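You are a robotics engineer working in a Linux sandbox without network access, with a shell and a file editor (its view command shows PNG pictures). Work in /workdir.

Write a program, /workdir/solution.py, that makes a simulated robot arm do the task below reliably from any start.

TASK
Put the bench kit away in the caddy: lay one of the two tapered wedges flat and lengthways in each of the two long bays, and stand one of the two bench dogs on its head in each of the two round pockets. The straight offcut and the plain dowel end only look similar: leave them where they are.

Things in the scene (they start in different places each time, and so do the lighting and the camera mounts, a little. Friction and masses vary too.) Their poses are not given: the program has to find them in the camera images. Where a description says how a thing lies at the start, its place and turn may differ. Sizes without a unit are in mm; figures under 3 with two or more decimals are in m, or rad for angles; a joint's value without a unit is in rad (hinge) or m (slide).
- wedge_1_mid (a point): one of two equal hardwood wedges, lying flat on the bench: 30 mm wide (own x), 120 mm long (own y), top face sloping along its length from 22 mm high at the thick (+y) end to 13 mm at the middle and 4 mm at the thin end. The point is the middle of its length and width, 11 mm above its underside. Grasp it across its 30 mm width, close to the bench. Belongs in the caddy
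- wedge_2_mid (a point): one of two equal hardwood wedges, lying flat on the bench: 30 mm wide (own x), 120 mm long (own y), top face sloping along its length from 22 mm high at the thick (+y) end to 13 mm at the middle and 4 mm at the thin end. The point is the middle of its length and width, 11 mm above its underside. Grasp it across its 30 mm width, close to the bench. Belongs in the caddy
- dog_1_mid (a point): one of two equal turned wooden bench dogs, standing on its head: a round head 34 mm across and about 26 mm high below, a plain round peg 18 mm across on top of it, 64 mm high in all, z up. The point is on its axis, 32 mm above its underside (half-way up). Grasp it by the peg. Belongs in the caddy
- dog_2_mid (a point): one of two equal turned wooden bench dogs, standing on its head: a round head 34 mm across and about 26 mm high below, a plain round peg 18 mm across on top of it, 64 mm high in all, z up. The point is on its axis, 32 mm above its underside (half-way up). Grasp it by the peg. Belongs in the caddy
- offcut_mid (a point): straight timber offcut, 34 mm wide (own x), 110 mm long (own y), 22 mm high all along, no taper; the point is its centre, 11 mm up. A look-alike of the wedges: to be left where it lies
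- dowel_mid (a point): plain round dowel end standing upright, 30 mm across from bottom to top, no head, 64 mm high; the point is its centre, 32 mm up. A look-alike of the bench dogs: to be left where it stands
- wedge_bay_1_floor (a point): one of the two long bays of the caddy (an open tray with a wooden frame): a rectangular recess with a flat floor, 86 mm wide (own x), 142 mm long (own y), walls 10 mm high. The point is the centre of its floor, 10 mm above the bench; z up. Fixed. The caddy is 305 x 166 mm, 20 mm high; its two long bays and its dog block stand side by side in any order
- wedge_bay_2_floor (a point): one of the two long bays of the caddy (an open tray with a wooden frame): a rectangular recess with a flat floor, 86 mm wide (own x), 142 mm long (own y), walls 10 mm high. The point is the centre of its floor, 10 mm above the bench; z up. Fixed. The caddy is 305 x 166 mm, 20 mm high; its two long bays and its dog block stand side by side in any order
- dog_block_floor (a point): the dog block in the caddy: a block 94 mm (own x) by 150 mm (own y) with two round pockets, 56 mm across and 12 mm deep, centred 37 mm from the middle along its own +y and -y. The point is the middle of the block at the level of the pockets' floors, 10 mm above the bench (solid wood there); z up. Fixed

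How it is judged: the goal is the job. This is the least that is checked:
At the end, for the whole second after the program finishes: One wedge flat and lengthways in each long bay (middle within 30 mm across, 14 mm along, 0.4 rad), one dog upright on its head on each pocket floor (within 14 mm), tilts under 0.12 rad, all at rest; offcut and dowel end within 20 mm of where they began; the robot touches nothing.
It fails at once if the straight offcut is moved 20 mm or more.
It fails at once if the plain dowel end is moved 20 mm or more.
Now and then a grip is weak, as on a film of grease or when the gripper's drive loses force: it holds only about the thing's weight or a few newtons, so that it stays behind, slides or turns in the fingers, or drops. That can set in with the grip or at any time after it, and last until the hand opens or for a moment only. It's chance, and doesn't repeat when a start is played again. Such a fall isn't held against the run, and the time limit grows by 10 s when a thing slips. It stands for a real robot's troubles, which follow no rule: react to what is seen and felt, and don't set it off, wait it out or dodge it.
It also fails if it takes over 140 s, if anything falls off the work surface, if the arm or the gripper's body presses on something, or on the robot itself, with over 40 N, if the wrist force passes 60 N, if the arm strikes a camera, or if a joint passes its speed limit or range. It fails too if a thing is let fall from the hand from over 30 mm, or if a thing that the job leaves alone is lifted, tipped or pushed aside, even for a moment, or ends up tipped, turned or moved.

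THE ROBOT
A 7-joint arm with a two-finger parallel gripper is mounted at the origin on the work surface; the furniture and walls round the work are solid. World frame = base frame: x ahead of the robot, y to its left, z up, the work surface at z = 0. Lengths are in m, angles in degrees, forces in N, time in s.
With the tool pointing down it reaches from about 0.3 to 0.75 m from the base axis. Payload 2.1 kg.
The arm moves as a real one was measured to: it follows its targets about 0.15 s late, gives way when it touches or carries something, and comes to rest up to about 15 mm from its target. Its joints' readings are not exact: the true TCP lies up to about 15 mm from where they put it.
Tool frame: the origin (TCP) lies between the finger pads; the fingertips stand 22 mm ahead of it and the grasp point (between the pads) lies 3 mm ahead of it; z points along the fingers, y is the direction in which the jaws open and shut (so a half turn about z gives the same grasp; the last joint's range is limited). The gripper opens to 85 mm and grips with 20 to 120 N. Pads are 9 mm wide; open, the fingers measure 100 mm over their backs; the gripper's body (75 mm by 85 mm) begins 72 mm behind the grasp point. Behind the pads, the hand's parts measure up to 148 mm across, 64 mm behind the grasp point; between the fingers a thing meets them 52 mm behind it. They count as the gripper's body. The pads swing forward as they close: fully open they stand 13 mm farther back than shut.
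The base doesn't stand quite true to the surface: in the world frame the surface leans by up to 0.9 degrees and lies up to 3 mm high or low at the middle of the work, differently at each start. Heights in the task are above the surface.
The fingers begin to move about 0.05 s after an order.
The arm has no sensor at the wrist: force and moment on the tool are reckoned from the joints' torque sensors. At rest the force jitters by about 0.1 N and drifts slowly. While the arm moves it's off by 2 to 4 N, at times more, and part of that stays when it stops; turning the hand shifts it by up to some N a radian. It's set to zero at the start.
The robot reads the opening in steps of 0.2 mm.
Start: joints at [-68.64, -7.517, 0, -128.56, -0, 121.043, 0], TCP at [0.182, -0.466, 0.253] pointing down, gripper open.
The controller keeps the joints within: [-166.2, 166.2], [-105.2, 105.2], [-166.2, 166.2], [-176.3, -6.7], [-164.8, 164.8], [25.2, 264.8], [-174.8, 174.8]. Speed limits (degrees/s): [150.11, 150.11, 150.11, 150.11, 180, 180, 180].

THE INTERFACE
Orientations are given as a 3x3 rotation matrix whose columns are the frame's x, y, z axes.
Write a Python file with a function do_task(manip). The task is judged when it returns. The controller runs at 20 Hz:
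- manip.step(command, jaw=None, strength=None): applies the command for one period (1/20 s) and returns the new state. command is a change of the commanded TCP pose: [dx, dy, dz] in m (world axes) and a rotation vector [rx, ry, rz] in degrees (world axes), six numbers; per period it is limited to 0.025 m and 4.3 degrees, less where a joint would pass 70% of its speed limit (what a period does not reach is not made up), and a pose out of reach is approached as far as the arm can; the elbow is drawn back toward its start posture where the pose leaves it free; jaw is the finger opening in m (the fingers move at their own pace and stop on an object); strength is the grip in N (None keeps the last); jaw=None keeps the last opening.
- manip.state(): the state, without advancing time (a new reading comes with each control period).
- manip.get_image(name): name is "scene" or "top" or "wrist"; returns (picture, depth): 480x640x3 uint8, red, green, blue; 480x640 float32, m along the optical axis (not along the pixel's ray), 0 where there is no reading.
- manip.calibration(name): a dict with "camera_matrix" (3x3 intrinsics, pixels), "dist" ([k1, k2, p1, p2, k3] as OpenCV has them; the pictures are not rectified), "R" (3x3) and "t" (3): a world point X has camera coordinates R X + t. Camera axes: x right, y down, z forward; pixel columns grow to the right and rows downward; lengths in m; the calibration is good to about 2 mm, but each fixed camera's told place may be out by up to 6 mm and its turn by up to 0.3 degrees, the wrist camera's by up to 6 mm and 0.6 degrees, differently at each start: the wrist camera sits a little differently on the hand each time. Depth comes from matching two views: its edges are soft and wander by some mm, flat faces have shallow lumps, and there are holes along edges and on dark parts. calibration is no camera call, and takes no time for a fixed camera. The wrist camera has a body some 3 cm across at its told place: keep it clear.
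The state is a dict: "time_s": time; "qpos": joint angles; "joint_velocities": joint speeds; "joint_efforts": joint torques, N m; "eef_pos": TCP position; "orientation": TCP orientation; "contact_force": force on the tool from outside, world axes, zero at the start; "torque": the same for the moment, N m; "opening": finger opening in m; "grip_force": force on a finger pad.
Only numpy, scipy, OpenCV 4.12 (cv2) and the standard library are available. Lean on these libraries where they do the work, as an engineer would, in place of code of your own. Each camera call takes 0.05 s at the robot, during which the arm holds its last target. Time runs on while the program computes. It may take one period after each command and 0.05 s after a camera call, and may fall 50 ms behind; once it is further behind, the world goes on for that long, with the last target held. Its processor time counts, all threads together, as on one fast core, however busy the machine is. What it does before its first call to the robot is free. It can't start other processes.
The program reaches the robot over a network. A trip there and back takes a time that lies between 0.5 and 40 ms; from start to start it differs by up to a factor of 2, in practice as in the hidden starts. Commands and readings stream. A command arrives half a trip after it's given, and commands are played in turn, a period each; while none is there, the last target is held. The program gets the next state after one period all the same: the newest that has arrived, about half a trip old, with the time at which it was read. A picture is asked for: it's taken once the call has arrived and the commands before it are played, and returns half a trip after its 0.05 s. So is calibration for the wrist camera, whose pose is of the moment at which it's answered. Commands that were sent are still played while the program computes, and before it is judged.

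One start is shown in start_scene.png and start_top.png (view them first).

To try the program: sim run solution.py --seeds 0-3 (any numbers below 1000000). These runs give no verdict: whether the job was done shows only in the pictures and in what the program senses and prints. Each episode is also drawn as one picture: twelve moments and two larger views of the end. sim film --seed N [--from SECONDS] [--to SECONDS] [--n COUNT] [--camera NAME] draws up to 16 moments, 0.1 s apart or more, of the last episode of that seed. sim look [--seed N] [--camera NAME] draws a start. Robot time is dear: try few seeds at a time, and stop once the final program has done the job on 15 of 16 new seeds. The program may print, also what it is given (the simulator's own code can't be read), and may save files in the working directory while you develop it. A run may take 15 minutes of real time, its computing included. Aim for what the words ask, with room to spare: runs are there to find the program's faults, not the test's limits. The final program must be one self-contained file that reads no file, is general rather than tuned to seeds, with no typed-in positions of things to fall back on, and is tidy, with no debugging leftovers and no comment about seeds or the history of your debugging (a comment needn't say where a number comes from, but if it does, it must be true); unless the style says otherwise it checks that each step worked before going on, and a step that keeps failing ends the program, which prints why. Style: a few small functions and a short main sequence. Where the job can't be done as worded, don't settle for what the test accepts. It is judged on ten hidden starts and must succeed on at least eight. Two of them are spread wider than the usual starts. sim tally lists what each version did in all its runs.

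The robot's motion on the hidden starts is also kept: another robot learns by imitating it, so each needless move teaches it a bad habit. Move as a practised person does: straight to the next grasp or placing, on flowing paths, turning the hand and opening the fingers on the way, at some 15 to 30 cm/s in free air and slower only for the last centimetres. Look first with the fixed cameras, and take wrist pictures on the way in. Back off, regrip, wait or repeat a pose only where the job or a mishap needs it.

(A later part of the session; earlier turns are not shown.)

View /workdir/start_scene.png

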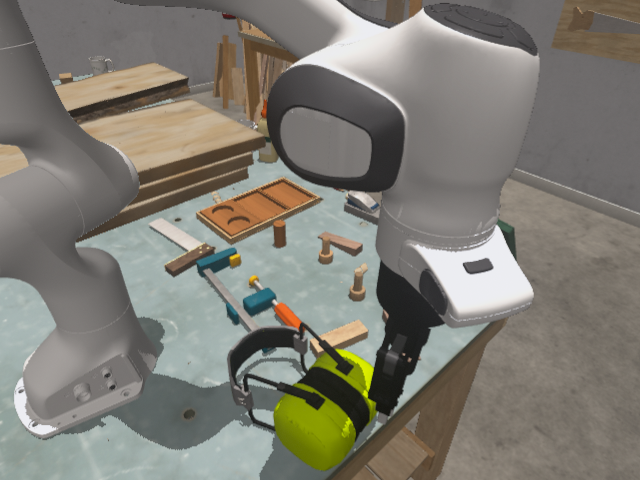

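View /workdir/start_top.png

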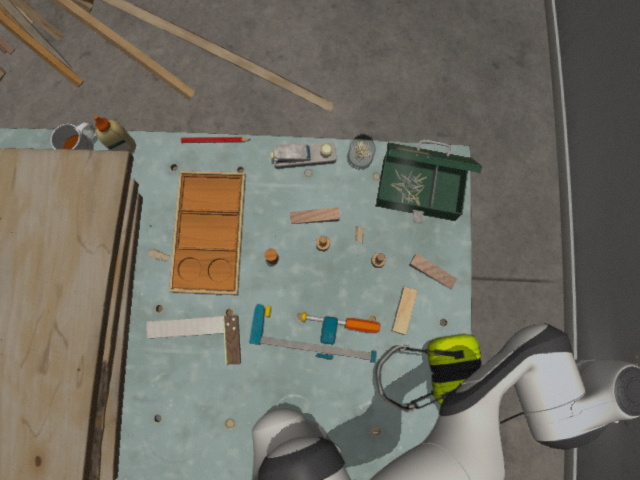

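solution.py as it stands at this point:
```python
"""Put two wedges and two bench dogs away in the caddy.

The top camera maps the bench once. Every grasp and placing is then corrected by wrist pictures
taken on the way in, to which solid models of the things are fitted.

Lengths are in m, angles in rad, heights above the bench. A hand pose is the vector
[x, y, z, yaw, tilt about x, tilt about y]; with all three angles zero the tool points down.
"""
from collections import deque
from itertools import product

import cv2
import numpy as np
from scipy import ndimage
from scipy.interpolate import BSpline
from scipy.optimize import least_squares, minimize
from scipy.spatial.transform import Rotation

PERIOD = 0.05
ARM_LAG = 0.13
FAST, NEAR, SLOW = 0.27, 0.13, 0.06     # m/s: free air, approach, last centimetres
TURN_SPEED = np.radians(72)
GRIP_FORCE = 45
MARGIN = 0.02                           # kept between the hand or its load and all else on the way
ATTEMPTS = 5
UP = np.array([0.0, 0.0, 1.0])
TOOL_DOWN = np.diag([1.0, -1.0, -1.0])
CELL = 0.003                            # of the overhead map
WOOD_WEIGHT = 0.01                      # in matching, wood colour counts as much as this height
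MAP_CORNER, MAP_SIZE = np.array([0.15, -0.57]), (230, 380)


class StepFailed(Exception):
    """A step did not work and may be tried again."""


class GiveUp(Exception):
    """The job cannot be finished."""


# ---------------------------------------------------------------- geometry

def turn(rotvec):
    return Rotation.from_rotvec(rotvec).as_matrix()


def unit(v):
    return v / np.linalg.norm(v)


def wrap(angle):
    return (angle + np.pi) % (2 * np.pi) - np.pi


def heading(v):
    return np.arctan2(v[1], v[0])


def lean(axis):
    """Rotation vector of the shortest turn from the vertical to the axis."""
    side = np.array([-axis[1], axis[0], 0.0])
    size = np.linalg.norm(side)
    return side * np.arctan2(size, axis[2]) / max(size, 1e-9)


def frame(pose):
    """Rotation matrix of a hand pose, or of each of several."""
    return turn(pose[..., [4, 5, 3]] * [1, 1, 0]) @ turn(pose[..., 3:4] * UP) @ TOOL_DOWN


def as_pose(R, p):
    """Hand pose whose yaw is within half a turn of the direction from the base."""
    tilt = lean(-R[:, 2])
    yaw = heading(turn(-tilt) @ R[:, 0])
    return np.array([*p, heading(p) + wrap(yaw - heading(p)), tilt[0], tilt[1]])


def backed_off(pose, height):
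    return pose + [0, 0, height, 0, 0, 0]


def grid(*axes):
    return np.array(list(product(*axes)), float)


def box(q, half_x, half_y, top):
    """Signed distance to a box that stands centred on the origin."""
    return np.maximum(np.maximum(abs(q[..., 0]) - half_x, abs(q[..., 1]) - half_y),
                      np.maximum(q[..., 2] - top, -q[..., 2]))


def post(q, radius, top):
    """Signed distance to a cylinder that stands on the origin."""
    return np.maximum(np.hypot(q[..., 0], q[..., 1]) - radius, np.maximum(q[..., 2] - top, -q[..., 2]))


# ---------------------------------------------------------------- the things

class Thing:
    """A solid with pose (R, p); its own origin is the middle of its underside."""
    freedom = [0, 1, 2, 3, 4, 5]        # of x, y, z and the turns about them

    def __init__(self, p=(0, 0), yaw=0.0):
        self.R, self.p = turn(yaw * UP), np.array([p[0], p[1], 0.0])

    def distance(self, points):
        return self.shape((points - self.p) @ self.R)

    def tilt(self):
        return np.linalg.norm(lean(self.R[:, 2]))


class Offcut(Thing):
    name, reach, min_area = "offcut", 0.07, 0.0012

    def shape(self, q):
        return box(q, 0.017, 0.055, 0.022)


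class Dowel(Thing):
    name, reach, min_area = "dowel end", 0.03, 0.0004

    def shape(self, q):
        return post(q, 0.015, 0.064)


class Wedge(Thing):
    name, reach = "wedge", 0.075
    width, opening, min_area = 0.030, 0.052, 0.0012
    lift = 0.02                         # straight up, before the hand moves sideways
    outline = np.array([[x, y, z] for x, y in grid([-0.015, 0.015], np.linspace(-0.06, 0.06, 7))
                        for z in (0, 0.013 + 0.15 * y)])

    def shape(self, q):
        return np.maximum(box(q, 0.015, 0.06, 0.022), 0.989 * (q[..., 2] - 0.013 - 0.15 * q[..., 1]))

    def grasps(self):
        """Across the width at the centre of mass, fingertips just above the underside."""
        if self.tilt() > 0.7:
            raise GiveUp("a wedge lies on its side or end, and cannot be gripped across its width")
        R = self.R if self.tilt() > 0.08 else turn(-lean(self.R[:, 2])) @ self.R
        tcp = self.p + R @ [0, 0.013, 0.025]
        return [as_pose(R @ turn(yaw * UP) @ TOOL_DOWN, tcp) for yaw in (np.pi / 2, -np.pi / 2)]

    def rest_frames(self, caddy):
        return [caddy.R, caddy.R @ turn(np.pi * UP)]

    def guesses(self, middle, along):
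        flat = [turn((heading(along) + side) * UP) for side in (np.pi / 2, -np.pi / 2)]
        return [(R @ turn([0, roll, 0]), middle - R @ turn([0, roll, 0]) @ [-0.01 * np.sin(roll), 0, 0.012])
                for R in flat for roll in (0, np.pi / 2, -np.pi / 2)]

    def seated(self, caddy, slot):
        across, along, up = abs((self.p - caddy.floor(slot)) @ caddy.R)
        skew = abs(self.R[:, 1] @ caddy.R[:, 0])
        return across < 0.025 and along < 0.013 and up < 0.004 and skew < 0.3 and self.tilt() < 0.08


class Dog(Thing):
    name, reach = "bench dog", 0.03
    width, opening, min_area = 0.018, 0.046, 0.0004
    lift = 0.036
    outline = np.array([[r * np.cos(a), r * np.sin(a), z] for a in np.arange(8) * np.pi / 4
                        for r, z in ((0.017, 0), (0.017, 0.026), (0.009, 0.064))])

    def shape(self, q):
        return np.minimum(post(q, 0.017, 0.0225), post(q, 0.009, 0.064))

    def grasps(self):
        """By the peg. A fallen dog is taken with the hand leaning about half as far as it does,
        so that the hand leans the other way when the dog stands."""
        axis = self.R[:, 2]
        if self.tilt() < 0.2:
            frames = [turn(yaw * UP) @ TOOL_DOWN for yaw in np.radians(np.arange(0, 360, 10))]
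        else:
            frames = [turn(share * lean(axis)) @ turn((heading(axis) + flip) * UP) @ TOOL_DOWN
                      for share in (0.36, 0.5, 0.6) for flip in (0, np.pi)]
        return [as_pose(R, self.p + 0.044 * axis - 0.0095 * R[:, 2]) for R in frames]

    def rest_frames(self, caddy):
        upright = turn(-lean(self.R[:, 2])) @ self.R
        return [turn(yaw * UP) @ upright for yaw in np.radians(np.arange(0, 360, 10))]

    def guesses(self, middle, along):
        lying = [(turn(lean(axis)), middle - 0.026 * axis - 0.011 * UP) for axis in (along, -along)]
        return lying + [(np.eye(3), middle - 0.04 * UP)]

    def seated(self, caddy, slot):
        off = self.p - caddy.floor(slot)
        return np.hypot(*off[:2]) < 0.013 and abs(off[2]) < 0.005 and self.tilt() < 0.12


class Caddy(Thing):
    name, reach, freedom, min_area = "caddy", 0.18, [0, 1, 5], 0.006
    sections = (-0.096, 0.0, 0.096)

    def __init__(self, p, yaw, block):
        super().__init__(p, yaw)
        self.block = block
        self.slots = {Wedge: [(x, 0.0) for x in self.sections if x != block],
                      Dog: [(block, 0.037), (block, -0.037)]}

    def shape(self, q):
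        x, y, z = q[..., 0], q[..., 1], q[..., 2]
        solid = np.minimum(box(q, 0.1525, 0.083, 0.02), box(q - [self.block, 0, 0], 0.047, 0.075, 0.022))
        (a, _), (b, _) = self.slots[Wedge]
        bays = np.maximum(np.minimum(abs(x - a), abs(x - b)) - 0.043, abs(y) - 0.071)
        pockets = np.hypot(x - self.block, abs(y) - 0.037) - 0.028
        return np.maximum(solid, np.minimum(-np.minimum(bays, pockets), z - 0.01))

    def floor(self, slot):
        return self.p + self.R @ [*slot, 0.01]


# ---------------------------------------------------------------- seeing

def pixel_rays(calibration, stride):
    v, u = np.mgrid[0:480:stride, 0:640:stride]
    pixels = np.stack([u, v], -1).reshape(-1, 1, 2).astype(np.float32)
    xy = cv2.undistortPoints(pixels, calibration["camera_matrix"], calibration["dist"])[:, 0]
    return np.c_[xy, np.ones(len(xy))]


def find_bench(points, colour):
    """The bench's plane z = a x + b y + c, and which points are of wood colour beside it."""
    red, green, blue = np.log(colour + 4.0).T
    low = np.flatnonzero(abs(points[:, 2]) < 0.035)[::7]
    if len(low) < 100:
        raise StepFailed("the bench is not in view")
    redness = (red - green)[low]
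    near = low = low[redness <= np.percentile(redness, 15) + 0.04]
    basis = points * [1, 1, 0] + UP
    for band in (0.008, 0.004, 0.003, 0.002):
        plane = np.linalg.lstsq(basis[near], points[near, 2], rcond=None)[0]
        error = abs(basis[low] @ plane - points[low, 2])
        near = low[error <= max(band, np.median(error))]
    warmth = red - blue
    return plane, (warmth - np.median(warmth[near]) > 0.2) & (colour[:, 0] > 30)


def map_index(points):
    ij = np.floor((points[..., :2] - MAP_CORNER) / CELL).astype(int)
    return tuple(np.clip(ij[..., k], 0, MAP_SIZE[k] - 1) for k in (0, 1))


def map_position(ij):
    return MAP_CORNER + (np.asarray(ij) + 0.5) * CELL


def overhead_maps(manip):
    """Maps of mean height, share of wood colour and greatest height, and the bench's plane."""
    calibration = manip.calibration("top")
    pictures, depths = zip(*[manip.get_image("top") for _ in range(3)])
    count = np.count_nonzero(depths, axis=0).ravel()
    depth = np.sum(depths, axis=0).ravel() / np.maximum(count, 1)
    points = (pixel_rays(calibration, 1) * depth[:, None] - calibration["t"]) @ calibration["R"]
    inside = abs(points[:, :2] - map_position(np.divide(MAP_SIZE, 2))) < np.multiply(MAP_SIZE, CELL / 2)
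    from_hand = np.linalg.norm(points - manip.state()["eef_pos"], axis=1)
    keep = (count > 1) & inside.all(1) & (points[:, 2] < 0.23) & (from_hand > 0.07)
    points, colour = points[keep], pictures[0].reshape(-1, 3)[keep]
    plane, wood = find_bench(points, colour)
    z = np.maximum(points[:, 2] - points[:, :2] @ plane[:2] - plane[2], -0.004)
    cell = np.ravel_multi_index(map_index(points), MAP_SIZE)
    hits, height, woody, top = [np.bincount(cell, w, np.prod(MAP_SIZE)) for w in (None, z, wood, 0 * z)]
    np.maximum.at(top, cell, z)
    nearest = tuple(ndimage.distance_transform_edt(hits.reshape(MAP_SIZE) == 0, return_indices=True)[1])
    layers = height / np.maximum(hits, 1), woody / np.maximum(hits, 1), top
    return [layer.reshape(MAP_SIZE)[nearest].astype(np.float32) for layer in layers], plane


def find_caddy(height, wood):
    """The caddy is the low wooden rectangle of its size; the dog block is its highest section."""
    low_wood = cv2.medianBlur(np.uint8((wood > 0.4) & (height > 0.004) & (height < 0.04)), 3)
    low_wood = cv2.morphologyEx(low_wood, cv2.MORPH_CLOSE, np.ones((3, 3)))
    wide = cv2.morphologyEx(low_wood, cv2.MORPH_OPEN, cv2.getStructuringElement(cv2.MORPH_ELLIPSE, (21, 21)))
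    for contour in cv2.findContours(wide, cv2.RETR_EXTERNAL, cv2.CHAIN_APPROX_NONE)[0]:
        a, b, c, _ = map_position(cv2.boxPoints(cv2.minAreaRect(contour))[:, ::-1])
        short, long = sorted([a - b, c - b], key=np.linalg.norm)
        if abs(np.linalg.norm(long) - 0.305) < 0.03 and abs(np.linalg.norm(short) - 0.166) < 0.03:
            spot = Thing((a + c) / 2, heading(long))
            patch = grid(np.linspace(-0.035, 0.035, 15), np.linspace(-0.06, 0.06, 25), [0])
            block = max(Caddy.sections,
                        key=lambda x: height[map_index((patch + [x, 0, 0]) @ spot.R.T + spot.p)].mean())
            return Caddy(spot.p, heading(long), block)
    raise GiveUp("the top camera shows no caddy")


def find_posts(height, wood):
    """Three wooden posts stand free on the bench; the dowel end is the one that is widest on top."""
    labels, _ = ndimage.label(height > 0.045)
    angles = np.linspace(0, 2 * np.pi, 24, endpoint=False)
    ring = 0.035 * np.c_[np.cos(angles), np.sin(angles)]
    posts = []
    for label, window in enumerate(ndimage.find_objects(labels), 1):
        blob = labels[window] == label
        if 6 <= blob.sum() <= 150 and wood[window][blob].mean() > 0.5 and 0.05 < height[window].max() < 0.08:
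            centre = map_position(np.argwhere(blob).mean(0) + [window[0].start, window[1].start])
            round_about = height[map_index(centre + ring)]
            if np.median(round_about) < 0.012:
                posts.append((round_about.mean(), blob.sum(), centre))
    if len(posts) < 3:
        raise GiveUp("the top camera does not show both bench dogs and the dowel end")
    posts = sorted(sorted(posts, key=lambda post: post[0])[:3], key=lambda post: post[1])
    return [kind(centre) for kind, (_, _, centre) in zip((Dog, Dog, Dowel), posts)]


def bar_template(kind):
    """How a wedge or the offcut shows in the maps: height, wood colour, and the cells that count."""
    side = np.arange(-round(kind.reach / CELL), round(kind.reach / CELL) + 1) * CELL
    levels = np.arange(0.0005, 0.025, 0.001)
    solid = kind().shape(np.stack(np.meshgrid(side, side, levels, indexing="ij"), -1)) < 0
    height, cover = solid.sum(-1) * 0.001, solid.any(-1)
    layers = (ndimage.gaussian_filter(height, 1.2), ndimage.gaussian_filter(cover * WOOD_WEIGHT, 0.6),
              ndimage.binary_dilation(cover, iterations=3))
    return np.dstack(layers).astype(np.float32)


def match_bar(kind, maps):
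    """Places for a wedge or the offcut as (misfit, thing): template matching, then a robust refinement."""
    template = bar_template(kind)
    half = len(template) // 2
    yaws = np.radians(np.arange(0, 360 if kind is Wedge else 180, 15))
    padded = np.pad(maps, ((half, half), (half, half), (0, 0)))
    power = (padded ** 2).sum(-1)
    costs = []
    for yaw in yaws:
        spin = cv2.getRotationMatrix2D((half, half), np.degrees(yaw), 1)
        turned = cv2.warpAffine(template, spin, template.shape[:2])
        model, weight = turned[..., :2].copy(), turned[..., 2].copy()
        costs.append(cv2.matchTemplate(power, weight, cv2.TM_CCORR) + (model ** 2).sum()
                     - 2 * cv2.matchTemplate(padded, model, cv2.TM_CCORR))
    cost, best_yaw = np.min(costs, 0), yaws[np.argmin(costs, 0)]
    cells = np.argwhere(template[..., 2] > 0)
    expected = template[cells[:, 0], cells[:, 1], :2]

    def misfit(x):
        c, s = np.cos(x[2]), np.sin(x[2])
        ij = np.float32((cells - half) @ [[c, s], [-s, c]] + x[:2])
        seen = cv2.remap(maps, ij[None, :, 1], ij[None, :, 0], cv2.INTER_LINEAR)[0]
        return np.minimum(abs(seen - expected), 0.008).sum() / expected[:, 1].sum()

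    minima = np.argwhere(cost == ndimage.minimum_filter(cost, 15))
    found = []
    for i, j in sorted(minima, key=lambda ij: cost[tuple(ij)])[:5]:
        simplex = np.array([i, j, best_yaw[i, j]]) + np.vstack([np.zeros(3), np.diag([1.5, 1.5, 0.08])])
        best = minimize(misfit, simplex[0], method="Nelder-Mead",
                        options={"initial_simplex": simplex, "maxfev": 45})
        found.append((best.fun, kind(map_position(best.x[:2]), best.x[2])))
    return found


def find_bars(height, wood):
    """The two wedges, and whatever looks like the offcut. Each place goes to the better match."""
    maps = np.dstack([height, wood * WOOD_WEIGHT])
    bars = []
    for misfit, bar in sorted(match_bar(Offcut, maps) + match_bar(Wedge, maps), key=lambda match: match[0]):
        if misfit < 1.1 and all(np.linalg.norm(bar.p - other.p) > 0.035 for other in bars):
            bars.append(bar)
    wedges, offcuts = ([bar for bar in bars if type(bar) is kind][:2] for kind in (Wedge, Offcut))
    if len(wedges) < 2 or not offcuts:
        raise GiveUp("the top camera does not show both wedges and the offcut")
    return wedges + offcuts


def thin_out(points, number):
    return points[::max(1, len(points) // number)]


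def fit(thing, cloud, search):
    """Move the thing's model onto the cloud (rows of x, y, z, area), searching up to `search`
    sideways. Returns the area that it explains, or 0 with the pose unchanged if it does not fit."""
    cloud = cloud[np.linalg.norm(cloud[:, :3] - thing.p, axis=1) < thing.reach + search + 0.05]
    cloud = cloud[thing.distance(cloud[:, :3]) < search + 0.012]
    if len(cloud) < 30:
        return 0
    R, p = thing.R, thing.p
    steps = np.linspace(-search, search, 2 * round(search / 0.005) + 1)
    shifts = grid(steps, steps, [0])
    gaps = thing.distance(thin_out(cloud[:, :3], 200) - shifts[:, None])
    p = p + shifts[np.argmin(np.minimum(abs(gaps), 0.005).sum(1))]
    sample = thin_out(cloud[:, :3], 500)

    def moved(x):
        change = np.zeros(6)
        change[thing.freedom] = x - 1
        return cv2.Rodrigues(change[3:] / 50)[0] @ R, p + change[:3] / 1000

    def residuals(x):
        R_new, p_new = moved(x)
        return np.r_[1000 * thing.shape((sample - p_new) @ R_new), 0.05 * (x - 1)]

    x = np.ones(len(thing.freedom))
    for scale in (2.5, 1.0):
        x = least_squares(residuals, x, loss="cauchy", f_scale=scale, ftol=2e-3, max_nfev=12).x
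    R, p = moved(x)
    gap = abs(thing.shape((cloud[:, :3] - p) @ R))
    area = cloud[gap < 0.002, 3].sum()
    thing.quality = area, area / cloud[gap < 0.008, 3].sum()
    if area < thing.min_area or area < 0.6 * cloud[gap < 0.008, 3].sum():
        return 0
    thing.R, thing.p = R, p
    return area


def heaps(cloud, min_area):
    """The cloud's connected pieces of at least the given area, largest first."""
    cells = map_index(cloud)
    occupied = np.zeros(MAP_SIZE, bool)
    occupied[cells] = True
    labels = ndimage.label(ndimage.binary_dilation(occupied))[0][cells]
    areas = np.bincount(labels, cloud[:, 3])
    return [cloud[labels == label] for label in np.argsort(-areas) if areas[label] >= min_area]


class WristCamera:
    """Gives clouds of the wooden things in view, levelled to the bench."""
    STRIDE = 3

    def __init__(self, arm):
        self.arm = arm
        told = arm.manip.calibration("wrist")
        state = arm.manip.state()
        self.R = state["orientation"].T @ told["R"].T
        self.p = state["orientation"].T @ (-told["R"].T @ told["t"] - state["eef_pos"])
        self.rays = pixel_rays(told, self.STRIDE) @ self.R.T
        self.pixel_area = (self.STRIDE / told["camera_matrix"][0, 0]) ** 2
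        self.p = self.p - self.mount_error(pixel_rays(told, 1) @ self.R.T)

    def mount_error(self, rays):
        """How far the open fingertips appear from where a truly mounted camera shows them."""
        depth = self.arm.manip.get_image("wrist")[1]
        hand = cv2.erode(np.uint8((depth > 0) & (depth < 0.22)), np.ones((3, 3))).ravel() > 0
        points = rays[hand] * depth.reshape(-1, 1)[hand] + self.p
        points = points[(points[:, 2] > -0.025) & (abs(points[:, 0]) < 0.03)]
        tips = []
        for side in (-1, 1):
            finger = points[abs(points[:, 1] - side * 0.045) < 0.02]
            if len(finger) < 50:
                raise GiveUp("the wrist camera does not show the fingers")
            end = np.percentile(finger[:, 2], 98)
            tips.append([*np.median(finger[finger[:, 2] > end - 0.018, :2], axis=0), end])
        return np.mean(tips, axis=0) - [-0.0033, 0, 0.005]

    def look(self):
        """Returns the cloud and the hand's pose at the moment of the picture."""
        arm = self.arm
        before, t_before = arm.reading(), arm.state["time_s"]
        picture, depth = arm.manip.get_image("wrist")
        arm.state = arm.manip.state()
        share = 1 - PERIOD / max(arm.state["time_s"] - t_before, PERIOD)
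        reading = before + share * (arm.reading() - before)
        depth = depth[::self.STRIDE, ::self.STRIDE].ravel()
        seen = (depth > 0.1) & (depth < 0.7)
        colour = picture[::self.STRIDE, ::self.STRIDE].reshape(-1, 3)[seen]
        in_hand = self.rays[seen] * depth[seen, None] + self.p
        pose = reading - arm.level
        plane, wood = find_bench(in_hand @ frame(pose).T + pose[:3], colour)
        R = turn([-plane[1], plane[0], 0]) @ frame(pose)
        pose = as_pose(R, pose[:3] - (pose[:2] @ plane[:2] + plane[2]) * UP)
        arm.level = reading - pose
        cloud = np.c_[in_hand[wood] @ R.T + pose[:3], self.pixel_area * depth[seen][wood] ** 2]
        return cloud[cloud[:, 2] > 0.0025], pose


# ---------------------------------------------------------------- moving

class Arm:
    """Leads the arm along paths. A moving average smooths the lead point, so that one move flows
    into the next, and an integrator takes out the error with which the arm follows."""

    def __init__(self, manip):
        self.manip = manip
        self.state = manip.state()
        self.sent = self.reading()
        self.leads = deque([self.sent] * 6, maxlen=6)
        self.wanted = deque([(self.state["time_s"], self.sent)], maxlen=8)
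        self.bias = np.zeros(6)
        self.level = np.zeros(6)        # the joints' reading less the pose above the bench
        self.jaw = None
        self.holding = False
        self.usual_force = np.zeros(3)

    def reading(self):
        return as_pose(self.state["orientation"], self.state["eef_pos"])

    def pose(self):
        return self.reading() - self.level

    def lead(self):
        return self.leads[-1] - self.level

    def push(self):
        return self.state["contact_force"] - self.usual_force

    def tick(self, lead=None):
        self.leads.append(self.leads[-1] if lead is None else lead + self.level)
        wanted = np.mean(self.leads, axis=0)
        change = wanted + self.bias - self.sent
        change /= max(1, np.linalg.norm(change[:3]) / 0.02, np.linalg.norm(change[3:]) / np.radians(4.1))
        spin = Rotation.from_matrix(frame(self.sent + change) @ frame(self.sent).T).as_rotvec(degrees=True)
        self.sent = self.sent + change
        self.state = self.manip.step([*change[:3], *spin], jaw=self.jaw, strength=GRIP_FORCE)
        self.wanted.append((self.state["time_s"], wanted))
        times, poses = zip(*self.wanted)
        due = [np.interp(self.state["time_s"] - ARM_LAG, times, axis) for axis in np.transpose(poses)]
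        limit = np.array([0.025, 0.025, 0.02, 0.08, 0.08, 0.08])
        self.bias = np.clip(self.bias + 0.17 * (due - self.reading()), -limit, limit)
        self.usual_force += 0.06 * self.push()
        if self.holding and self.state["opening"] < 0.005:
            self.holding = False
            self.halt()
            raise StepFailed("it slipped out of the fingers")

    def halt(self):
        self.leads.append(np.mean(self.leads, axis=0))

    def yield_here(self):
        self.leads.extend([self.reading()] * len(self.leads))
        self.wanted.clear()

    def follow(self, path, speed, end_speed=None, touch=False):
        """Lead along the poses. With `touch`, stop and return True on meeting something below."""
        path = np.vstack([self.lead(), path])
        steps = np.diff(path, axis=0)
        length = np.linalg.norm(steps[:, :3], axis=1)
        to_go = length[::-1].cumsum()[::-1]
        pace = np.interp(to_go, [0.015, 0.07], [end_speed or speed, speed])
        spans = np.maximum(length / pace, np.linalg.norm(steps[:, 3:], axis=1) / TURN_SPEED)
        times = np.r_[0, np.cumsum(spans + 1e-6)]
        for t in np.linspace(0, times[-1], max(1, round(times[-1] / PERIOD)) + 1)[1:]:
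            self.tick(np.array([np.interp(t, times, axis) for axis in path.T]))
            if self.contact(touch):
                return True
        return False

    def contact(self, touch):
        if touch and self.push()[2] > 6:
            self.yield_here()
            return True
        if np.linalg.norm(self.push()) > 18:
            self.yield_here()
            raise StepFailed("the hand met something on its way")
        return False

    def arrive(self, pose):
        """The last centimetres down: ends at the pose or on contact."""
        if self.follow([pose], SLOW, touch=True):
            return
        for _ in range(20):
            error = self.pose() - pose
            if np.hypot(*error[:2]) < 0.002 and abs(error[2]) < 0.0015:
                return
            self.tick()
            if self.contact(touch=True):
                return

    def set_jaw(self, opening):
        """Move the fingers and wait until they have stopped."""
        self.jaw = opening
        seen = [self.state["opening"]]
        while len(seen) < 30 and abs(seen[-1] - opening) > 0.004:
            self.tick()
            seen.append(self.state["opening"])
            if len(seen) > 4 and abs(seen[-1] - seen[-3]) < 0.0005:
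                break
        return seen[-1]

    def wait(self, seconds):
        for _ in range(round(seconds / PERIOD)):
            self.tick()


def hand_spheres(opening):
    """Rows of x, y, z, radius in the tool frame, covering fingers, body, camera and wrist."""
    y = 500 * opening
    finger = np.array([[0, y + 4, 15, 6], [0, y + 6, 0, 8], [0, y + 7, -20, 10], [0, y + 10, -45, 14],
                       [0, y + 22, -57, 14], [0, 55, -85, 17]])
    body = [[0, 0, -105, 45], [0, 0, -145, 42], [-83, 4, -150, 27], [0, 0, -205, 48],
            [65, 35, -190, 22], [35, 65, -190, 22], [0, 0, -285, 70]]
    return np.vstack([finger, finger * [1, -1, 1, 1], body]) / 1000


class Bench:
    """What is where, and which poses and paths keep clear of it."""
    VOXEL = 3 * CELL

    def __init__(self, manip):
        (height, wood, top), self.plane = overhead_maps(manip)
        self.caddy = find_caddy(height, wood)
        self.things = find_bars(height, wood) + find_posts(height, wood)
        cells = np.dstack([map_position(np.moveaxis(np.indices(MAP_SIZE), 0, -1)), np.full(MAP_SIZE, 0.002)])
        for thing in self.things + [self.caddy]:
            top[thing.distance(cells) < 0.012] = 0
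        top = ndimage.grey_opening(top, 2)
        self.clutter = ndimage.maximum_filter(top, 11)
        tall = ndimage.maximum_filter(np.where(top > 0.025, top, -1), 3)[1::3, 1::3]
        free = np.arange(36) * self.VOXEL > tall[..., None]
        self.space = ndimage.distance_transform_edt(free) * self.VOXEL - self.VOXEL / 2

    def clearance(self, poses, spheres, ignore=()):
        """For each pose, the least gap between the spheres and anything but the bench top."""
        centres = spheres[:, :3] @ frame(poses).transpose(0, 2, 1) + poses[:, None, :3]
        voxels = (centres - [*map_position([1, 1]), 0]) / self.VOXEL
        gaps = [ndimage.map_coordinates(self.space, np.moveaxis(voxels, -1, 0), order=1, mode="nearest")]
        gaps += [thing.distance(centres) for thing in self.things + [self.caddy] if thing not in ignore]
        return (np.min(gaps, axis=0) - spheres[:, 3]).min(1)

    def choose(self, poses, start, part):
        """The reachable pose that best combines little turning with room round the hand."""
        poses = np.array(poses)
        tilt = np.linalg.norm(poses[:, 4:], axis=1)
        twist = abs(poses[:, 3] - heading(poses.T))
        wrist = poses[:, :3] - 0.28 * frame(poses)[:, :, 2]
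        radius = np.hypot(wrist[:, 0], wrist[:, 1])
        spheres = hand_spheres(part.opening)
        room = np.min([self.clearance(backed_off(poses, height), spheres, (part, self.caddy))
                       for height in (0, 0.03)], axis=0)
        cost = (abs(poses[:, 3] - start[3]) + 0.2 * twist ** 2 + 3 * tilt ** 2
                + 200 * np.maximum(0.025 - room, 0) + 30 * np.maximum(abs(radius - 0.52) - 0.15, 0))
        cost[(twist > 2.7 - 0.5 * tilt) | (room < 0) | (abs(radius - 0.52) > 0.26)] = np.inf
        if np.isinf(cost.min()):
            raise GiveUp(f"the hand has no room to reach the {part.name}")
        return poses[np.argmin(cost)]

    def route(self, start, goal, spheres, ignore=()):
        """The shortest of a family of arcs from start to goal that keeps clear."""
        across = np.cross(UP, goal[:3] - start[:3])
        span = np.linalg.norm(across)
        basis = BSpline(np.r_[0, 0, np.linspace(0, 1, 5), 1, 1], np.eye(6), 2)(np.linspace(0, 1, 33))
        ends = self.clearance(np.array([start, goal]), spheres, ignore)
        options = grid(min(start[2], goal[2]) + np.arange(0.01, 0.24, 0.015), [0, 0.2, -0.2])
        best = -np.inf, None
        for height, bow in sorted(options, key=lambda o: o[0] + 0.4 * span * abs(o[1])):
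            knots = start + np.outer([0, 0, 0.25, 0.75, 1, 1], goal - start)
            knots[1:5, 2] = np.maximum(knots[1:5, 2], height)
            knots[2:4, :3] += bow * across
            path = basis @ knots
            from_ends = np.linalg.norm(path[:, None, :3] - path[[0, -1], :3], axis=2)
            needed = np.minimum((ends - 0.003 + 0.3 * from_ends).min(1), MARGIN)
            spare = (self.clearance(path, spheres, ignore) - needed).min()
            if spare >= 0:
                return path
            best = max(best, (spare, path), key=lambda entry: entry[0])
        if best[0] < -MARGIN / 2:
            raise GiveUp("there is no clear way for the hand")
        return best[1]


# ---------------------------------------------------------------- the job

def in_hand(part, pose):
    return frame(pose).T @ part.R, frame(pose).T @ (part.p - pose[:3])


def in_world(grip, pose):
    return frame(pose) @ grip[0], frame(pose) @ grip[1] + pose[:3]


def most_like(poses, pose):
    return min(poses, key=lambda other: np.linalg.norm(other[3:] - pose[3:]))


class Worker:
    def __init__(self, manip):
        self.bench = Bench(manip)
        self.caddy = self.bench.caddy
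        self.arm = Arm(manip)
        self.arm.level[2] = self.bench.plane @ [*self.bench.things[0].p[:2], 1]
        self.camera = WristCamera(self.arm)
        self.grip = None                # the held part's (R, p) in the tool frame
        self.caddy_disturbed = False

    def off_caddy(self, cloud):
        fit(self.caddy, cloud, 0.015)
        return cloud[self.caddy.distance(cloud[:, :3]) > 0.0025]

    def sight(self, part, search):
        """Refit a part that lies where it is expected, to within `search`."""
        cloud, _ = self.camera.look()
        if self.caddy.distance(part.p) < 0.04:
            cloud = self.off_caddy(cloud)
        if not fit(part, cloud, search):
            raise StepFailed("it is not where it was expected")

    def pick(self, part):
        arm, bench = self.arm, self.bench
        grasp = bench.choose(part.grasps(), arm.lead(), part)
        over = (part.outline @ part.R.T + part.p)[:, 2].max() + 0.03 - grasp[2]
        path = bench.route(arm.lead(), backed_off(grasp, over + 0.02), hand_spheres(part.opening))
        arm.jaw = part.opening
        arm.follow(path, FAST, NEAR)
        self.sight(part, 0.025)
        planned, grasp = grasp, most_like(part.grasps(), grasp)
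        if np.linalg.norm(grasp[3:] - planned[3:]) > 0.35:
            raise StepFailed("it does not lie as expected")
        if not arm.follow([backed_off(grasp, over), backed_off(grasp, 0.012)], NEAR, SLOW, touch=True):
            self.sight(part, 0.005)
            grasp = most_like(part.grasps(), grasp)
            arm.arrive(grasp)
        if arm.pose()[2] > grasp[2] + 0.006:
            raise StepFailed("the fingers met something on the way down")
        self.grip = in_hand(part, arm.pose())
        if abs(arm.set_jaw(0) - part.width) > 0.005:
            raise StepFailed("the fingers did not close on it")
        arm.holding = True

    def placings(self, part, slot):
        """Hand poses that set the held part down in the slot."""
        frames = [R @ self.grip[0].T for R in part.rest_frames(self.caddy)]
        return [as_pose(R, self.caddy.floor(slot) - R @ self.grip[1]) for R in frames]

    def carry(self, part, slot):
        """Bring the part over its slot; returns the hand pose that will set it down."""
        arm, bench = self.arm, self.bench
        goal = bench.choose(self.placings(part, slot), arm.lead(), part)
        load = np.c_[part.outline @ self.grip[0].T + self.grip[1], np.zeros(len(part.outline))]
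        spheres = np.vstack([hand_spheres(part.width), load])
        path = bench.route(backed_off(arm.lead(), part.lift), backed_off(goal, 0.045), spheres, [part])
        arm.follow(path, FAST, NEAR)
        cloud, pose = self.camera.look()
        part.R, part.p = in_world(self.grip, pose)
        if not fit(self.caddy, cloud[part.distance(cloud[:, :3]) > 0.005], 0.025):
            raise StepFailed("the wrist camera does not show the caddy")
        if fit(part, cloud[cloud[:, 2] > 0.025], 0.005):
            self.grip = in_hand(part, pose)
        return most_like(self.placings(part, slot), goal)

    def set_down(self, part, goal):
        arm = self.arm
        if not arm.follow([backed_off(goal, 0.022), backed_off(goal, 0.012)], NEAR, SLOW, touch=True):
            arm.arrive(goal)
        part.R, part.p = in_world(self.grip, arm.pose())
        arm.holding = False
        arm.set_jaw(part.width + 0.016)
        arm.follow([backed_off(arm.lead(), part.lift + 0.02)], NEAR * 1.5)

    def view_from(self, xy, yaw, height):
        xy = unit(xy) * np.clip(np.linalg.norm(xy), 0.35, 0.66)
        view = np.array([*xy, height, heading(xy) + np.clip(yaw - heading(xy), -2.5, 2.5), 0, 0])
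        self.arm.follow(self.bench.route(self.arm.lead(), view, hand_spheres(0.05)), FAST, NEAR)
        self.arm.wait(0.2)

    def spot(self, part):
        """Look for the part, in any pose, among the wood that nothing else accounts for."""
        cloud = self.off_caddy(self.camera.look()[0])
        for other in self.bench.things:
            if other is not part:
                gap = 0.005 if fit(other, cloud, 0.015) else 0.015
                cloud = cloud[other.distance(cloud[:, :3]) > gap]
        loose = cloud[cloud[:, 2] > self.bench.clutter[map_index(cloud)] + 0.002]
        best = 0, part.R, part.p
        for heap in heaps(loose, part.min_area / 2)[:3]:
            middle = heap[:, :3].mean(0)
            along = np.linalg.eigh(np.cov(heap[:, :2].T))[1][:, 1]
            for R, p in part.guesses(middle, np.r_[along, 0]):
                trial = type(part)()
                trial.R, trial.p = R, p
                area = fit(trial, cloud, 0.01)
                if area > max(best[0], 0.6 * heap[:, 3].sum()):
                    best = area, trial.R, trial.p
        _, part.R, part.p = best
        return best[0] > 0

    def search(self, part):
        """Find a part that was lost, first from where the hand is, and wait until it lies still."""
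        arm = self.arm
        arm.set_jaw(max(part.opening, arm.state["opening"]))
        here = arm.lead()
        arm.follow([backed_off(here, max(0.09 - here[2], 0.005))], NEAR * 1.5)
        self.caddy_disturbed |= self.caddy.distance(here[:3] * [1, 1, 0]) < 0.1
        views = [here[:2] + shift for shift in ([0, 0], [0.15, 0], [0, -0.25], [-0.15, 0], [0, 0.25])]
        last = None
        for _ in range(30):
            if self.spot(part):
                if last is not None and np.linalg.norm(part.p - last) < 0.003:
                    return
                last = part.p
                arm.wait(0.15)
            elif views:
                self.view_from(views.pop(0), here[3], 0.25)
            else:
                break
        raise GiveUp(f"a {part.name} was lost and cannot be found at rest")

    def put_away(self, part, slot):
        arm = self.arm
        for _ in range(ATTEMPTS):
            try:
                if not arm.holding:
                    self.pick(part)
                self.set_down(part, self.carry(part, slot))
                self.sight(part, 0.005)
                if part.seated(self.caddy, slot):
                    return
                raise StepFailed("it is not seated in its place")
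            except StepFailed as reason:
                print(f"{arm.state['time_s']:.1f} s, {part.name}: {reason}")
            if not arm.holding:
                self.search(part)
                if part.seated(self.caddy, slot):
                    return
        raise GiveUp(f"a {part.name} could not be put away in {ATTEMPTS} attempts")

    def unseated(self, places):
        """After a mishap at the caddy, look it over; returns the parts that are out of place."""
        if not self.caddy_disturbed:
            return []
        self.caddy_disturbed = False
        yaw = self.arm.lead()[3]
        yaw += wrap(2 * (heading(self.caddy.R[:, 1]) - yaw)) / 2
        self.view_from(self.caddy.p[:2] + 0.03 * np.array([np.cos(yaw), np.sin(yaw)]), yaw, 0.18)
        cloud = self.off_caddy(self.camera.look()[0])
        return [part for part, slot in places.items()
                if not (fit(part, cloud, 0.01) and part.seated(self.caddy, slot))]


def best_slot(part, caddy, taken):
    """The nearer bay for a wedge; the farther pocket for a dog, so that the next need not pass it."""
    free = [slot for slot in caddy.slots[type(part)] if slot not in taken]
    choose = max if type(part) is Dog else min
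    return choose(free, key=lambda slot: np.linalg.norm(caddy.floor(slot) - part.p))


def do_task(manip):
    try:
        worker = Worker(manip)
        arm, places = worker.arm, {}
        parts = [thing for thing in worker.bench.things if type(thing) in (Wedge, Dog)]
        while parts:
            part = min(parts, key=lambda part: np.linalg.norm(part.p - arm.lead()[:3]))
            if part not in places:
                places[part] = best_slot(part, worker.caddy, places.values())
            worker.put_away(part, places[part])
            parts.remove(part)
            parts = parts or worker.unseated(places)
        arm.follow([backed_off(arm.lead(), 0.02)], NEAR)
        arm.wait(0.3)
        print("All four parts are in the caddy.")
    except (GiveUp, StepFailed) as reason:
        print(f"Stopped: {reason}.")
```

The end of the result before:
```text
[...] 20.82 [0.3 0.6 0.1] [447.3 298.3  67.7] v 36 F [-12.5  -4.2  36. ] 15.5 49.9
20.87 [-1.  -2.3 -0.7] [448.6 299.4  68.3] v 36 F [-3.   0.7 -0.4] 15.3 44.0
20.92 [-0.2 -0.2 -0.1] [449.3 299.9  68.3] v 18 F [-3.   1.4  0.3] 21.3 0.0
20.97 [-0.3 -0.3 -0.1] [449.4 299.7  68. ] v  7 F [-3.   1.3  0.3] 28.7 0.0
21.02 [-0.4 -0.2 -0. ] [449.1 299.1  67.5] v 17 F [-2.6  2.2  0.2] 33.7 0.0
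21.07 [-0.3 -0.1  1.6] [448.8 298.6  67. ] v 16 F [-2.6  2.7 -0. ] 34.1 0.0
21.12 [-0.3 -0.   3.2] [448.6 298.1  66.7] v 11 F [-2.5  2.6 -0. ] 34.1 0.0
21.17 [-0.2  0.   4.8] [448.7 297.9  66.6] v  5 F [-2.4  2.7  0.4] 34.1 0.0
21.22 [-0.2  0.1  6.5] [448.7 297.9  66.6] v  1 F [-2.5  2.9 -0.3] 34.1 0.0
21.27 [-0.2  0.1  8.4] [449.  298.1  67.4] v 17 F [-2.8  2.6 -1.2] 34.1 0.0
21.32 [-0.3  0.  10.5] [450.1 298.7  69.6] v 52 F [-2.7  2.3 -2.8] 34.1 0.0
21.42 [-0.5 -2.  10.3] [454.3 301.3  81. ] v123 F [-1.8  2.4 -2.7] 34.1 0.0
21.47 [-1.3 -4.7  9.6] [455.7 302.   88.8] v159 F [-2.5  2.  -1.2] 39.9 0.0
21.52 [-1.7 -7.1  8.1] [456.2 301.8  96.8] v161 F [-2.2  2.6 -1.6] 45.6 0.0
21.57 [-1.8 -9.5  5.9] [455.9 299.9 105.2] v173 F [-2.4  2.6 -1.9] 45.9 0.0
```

```bash
cd /workdir; cat > ed.py <<'E'
s=open('solution.py').read()
def rep(a,b):
    global s
    assert s.count(a)==1,a
    s=s.replace(a,b)
rep("FAST, NEAR, SLOW = 0.27, 0.13, 0.06","FAST, NEAR, SLOW = 0.26, 0.13, 0.05")
rep("def tick(self, lead=None):","def tick(self, lead=None, gain=0.0):")
rep("self.bias + 0.17 *","self.bias + gain *")
rep("self.tick(np.array([np.interp(t, times, axis) for axis in path.T]))","self.tick(np.array([np.interp(t, times, axis) for axis in path.T]), 0.17 if touch else 0.1)")
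rep("[0.015, 0.07], [end_speed","[0.005, 0.05], [end_speed")
rep('''        for _ in range(20):
            error = self.pose() - pose
            if np.hypot(*error[:2]) < 0.002 and abs(error[2]) < 0.0015:
                return
            self.tick()
''','''        for _ in range(16):
            if (abs((self.pose() - pose)[:3] @ frame(pose)) < [tolerance, 0.0035, 0.0015]).all():
                return
            self.tick(gain=0.2)
''')
rep('''def arrive(self, pose):
        """The last centimetres down: ends at the pose or on contact."""''','''def arrive(self, pose, tolerance=0.003):
        """The last centimetres down: ends on contact, or at the pose (`tolerance` along tool x)."""''')
rep("arm.arrive(grasp)","arm.arrive(grasp, 0.002 if type(part) is Dog else 0.004)")
rep('''abs(seen[-1] - opening) > 0.004:''','''abs(seen[-1] - opening) > 0.012:''')
rep('''Move the fingers and wait until they have stopped.''','''Move the fingers until they have stopped on something or are nearly there.''')
rep("arm.set_jaw(part.width + 0.016)","arm.set_jaw(part.opening)")
rep("if abs(arm.set_jaw(0) - part.width) > 0.005:","if abs(arm.set_jaw(0) - part.width) > 0.0055:")
rep("            knots[2:4, :3] +=","            knots[3:5, 2] = np.maximum(knots[3:5, 2], goal[2] + 0.015)\n            knots[2:4, :3] +=")
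rep("backed_off(goal, 0.045), spheres","backed_off(goal, 0.038), spheres")
rep("backed_off(goal, 0.012)], NEAR, SLOW, touch=True):\n            arm.arrive(goal)","backed_off(goal, 0.012)], NEAR, touch=True):\n            arm.arrive(backed_off(goal, 0.0007))")
rep("backed_off(grasp, 0.012)], NEAR, SLOW, touch","backed_off(grasp, 0.012)], NEAR, touch")
rep("over + 0.02)","over + 0.012)")
open('solution.py','w').write(s)
E
python3 ed.py; sed -i 's/lambda s,r,p:_ev(.arrive/lambda s,r,p,*a:_ev('"'"'arrive/' tail.py
cat > gf.py <<'E'
import pickle,sys,numpy as np
for n in sys.argv[1:]:
    S=pickle.load(open(n,'rb'))['steps'];print(n);row=[]
    for c,j,s in S:
        if j==0: row.append((s['time_s'],s['grip_force'],s['opening']*1000,s['eef_pos'][2]*1000))
        elif row:
            r=np.array(row);row=[];k=np.argmax(r[:,1]>1)+2;r=r[k:]
            if len(r)==0: continue
            ch=[0]+[i for i in range(1,len(r)) if abs(r[i,1]-r[i-1,1])>2 or abs(r[i,2]-r[i-1,2])>.7]+[len(r)-1]
            print('   ',' '.join('%.2f:%.1fN/%.1f/z%.0f'%tuple(r[i]) for i in ch))
E
python3 gf.py data/r*.pkl; cat solution.py tail.py > dev.py; sim run dev.py --seeds 3-6;python3 gf.py $(ls -t data/r*.pkl|head -4)
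```

```text
data/r20072665.pkl
    3.79:45.3N/27.7/z23 4.14:13.3N/29.4/z27 4.19:2.4N/29.9/z31 4.24:29.5N/28.0/z37 4.29:49.3N/27.0/z46 7.29:49.3N/27.0/z44
    10.75:45.3N/27.7/z26 13.65:47.2N/27.7/z39
    17.86:44.0N/15.7/z55 18.31:35.4N/15.7/z85 18.36:17.7N/16.3/z93 20.82:49.9N/15.5/z68 20.82:49.9N/15.5/z68
    24.93:44.2N/15.7/z53 27.88:44.2N/15.7/z69
seed 3: ran (27.07 s, 0.47 s of it while the program computed)
  peaks (forces smoothed over 0.04 s; joint_speed as a share of its limit): {'wrist_N': 13.44, 'joint_speed': 0.46}
  printed:
    All four parts are in the caddy.
    /workdir/data/r20207904 t=25.8
    0.68 mount [-0.6 -0.5 -1.8]
    7.64 seated wedge True [5.7 2.1 0.4] tilt 0.1
    12.90 seated bench dog True [ 1.8 -2.6 -0.2] tilt 0.2
    19.17 seated wedge True [4.9 1.1 0.3] tilt 0.2
    25.32 seated bench dog True [ 1.4 -1.9 -0.2] tilt 0.4
seed 4: ran (25.72 s, 0.49 s of it while the program computed)
  peaks (forces smoothed over 0.04 s; joint_speed as a share of its limit): {'wrist_N': 18.76, 'joint_speed': 0.46}
  printed:
    All four parts are in the caddy.
    /workdir/data/r20205122 t=24.4
    0.71 mount [-1.4  0.3  4.1]
    6.88 seated wedge True [4.4 2.  0.1] tilt 0.2
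    12.08 seated bench dog True [ 2.9 -0.8 -0.2] tilt 0.5
    16.50 seated bench dog True [-0.3 -0.7 -0.3] tilt 0.1
    23.97 seated wedge True [ 2.7 -4.6  0.2] tilt 0.4
seed 5: ran (27.11 s, 0.35 s of it while the program computed)
  peaks (forces smoothed over 0.04 s; joint_speed as a share of its limit): {'wrist_N': 17.15, 'joint_speed': 0.35}
  printed:
    All four parts are in the caddy.
    /workdir/data/r20206177 t=25.8
    0.57 mount [-4.4 -1.5  2.4]
    7.42 seated wedge True [ 2.8 -1.2  0.4] tilt 0.3
    12.74 seated wedge True [ 3.8 -0.7  0.2] tilt 0.3
    18.60 seated bench dog True [ 1.2 -1.6 -0.1] tilt 0.6
    25.36 seated bench dog True [ 2.3 -1.  -0.2] tilt 0.5
seed 6: ran (24.73 s, 0.47 s of it while the program computed)
  peaks (forces smoothed over 0.04 s; joint_speed as a share of its limit): {'wrist_N': 23.43, 'joint_speed': 0.44}
  printed:
    All four parts are in the caddy.
    /workdir/data/r20200668 t=23.4
    0.62 mount [-0.  -1.4 -4. ]
    7.47 seated wedge True [4.5 2.9 0.1] tilt 0.3
    12.53 seated bench dog True [ 2.4  0.8 -0.4] tilt 0.4
    17.90 seated wedge True [ 3.6 -0.2  0.2] tilt 0.4
    22.91 seated bench dog True [-0.4 -1.  -0.3] tilt 0.2
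seed 3 drawn, picture: /workdir/pics/film_19_3.png
seed 4 drawn, picture: /workdir/pics/film_19_4.png
seed 5 drawn, picture: /workdir/pics/film_19_5.png
seed 6 drawn, picture: /workdir/pics/film_19_6.png
4 run
data/r20207904.pkl
    3.93:45.6N/27.7/z23 7.24:46.7N/27.7/z37
    10.30:45.1N/15.5/z62 12.35:50.7N/15.5/z68 12.35:50.7N/15.5/z68
    15.91:45.1N/27.7/z24 18.76:46.3N/27.7/z40
    22.07:44.4N/15.7/z56 24.52:13.3N/17.0/z90 24.57:4.2N/17.4/z85 24.68:38.9N/15.7/z74 24.73:48.5N/15.3/z70 24.77:53.9N/15.5/z66 24.77:53.9N/15.5/z66
data/r20206177.pkl
    2.87:45.0N/27.7/z21 3.77:9.6N/29.6/z120 3.82:2.2N/29.9/z119 3.87:49.8N/27.0/z118 7.03:49.8N/27.0/z46
    9.93:16.5N/31.3/z24 9.98:45.5N/27.7/z25 10.08:51.7N/27.7/z24 10.13:49.3N/27.7/z24 10.28:45.6N/27.7/z25 12.33:54.8N/27.7/z40 12.33:54.8N/27.7/z40
    15.49:43.8N/15.7/z54 18.05:43.9N/15.7/z70
    22.11:44.1N/15.3/z52 24.81:44.1N/15.3/z70
data/r20205122.pkl
    3.42:45.3N/27.7/z31 6.47:44.7N/27.7/z40
    9.68:44.5N/15.8/z60 11.53:44.7N/15.8/z70
    14.29:44.0N/15.7/z58 15.95:44.5N/15.7/z67
    19.56:45.8N/27.5/z32 23.56:46.6N/27.5/z42
data/r20200668.pkl
    3.77:45.6N/27.5/z31 7.08:47.2N/27.5/z40
    9.88:43.1N/15.3/z57 11.98:43.0N/15.3/z69
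    15.04:44.7N/27.7/z29 17.49:51.5N/27.7/z40 17.49:51.5N/27.7/z40
    20.25:44.8N/15.7/z59 22.36:44.9N/15.7/z72
```

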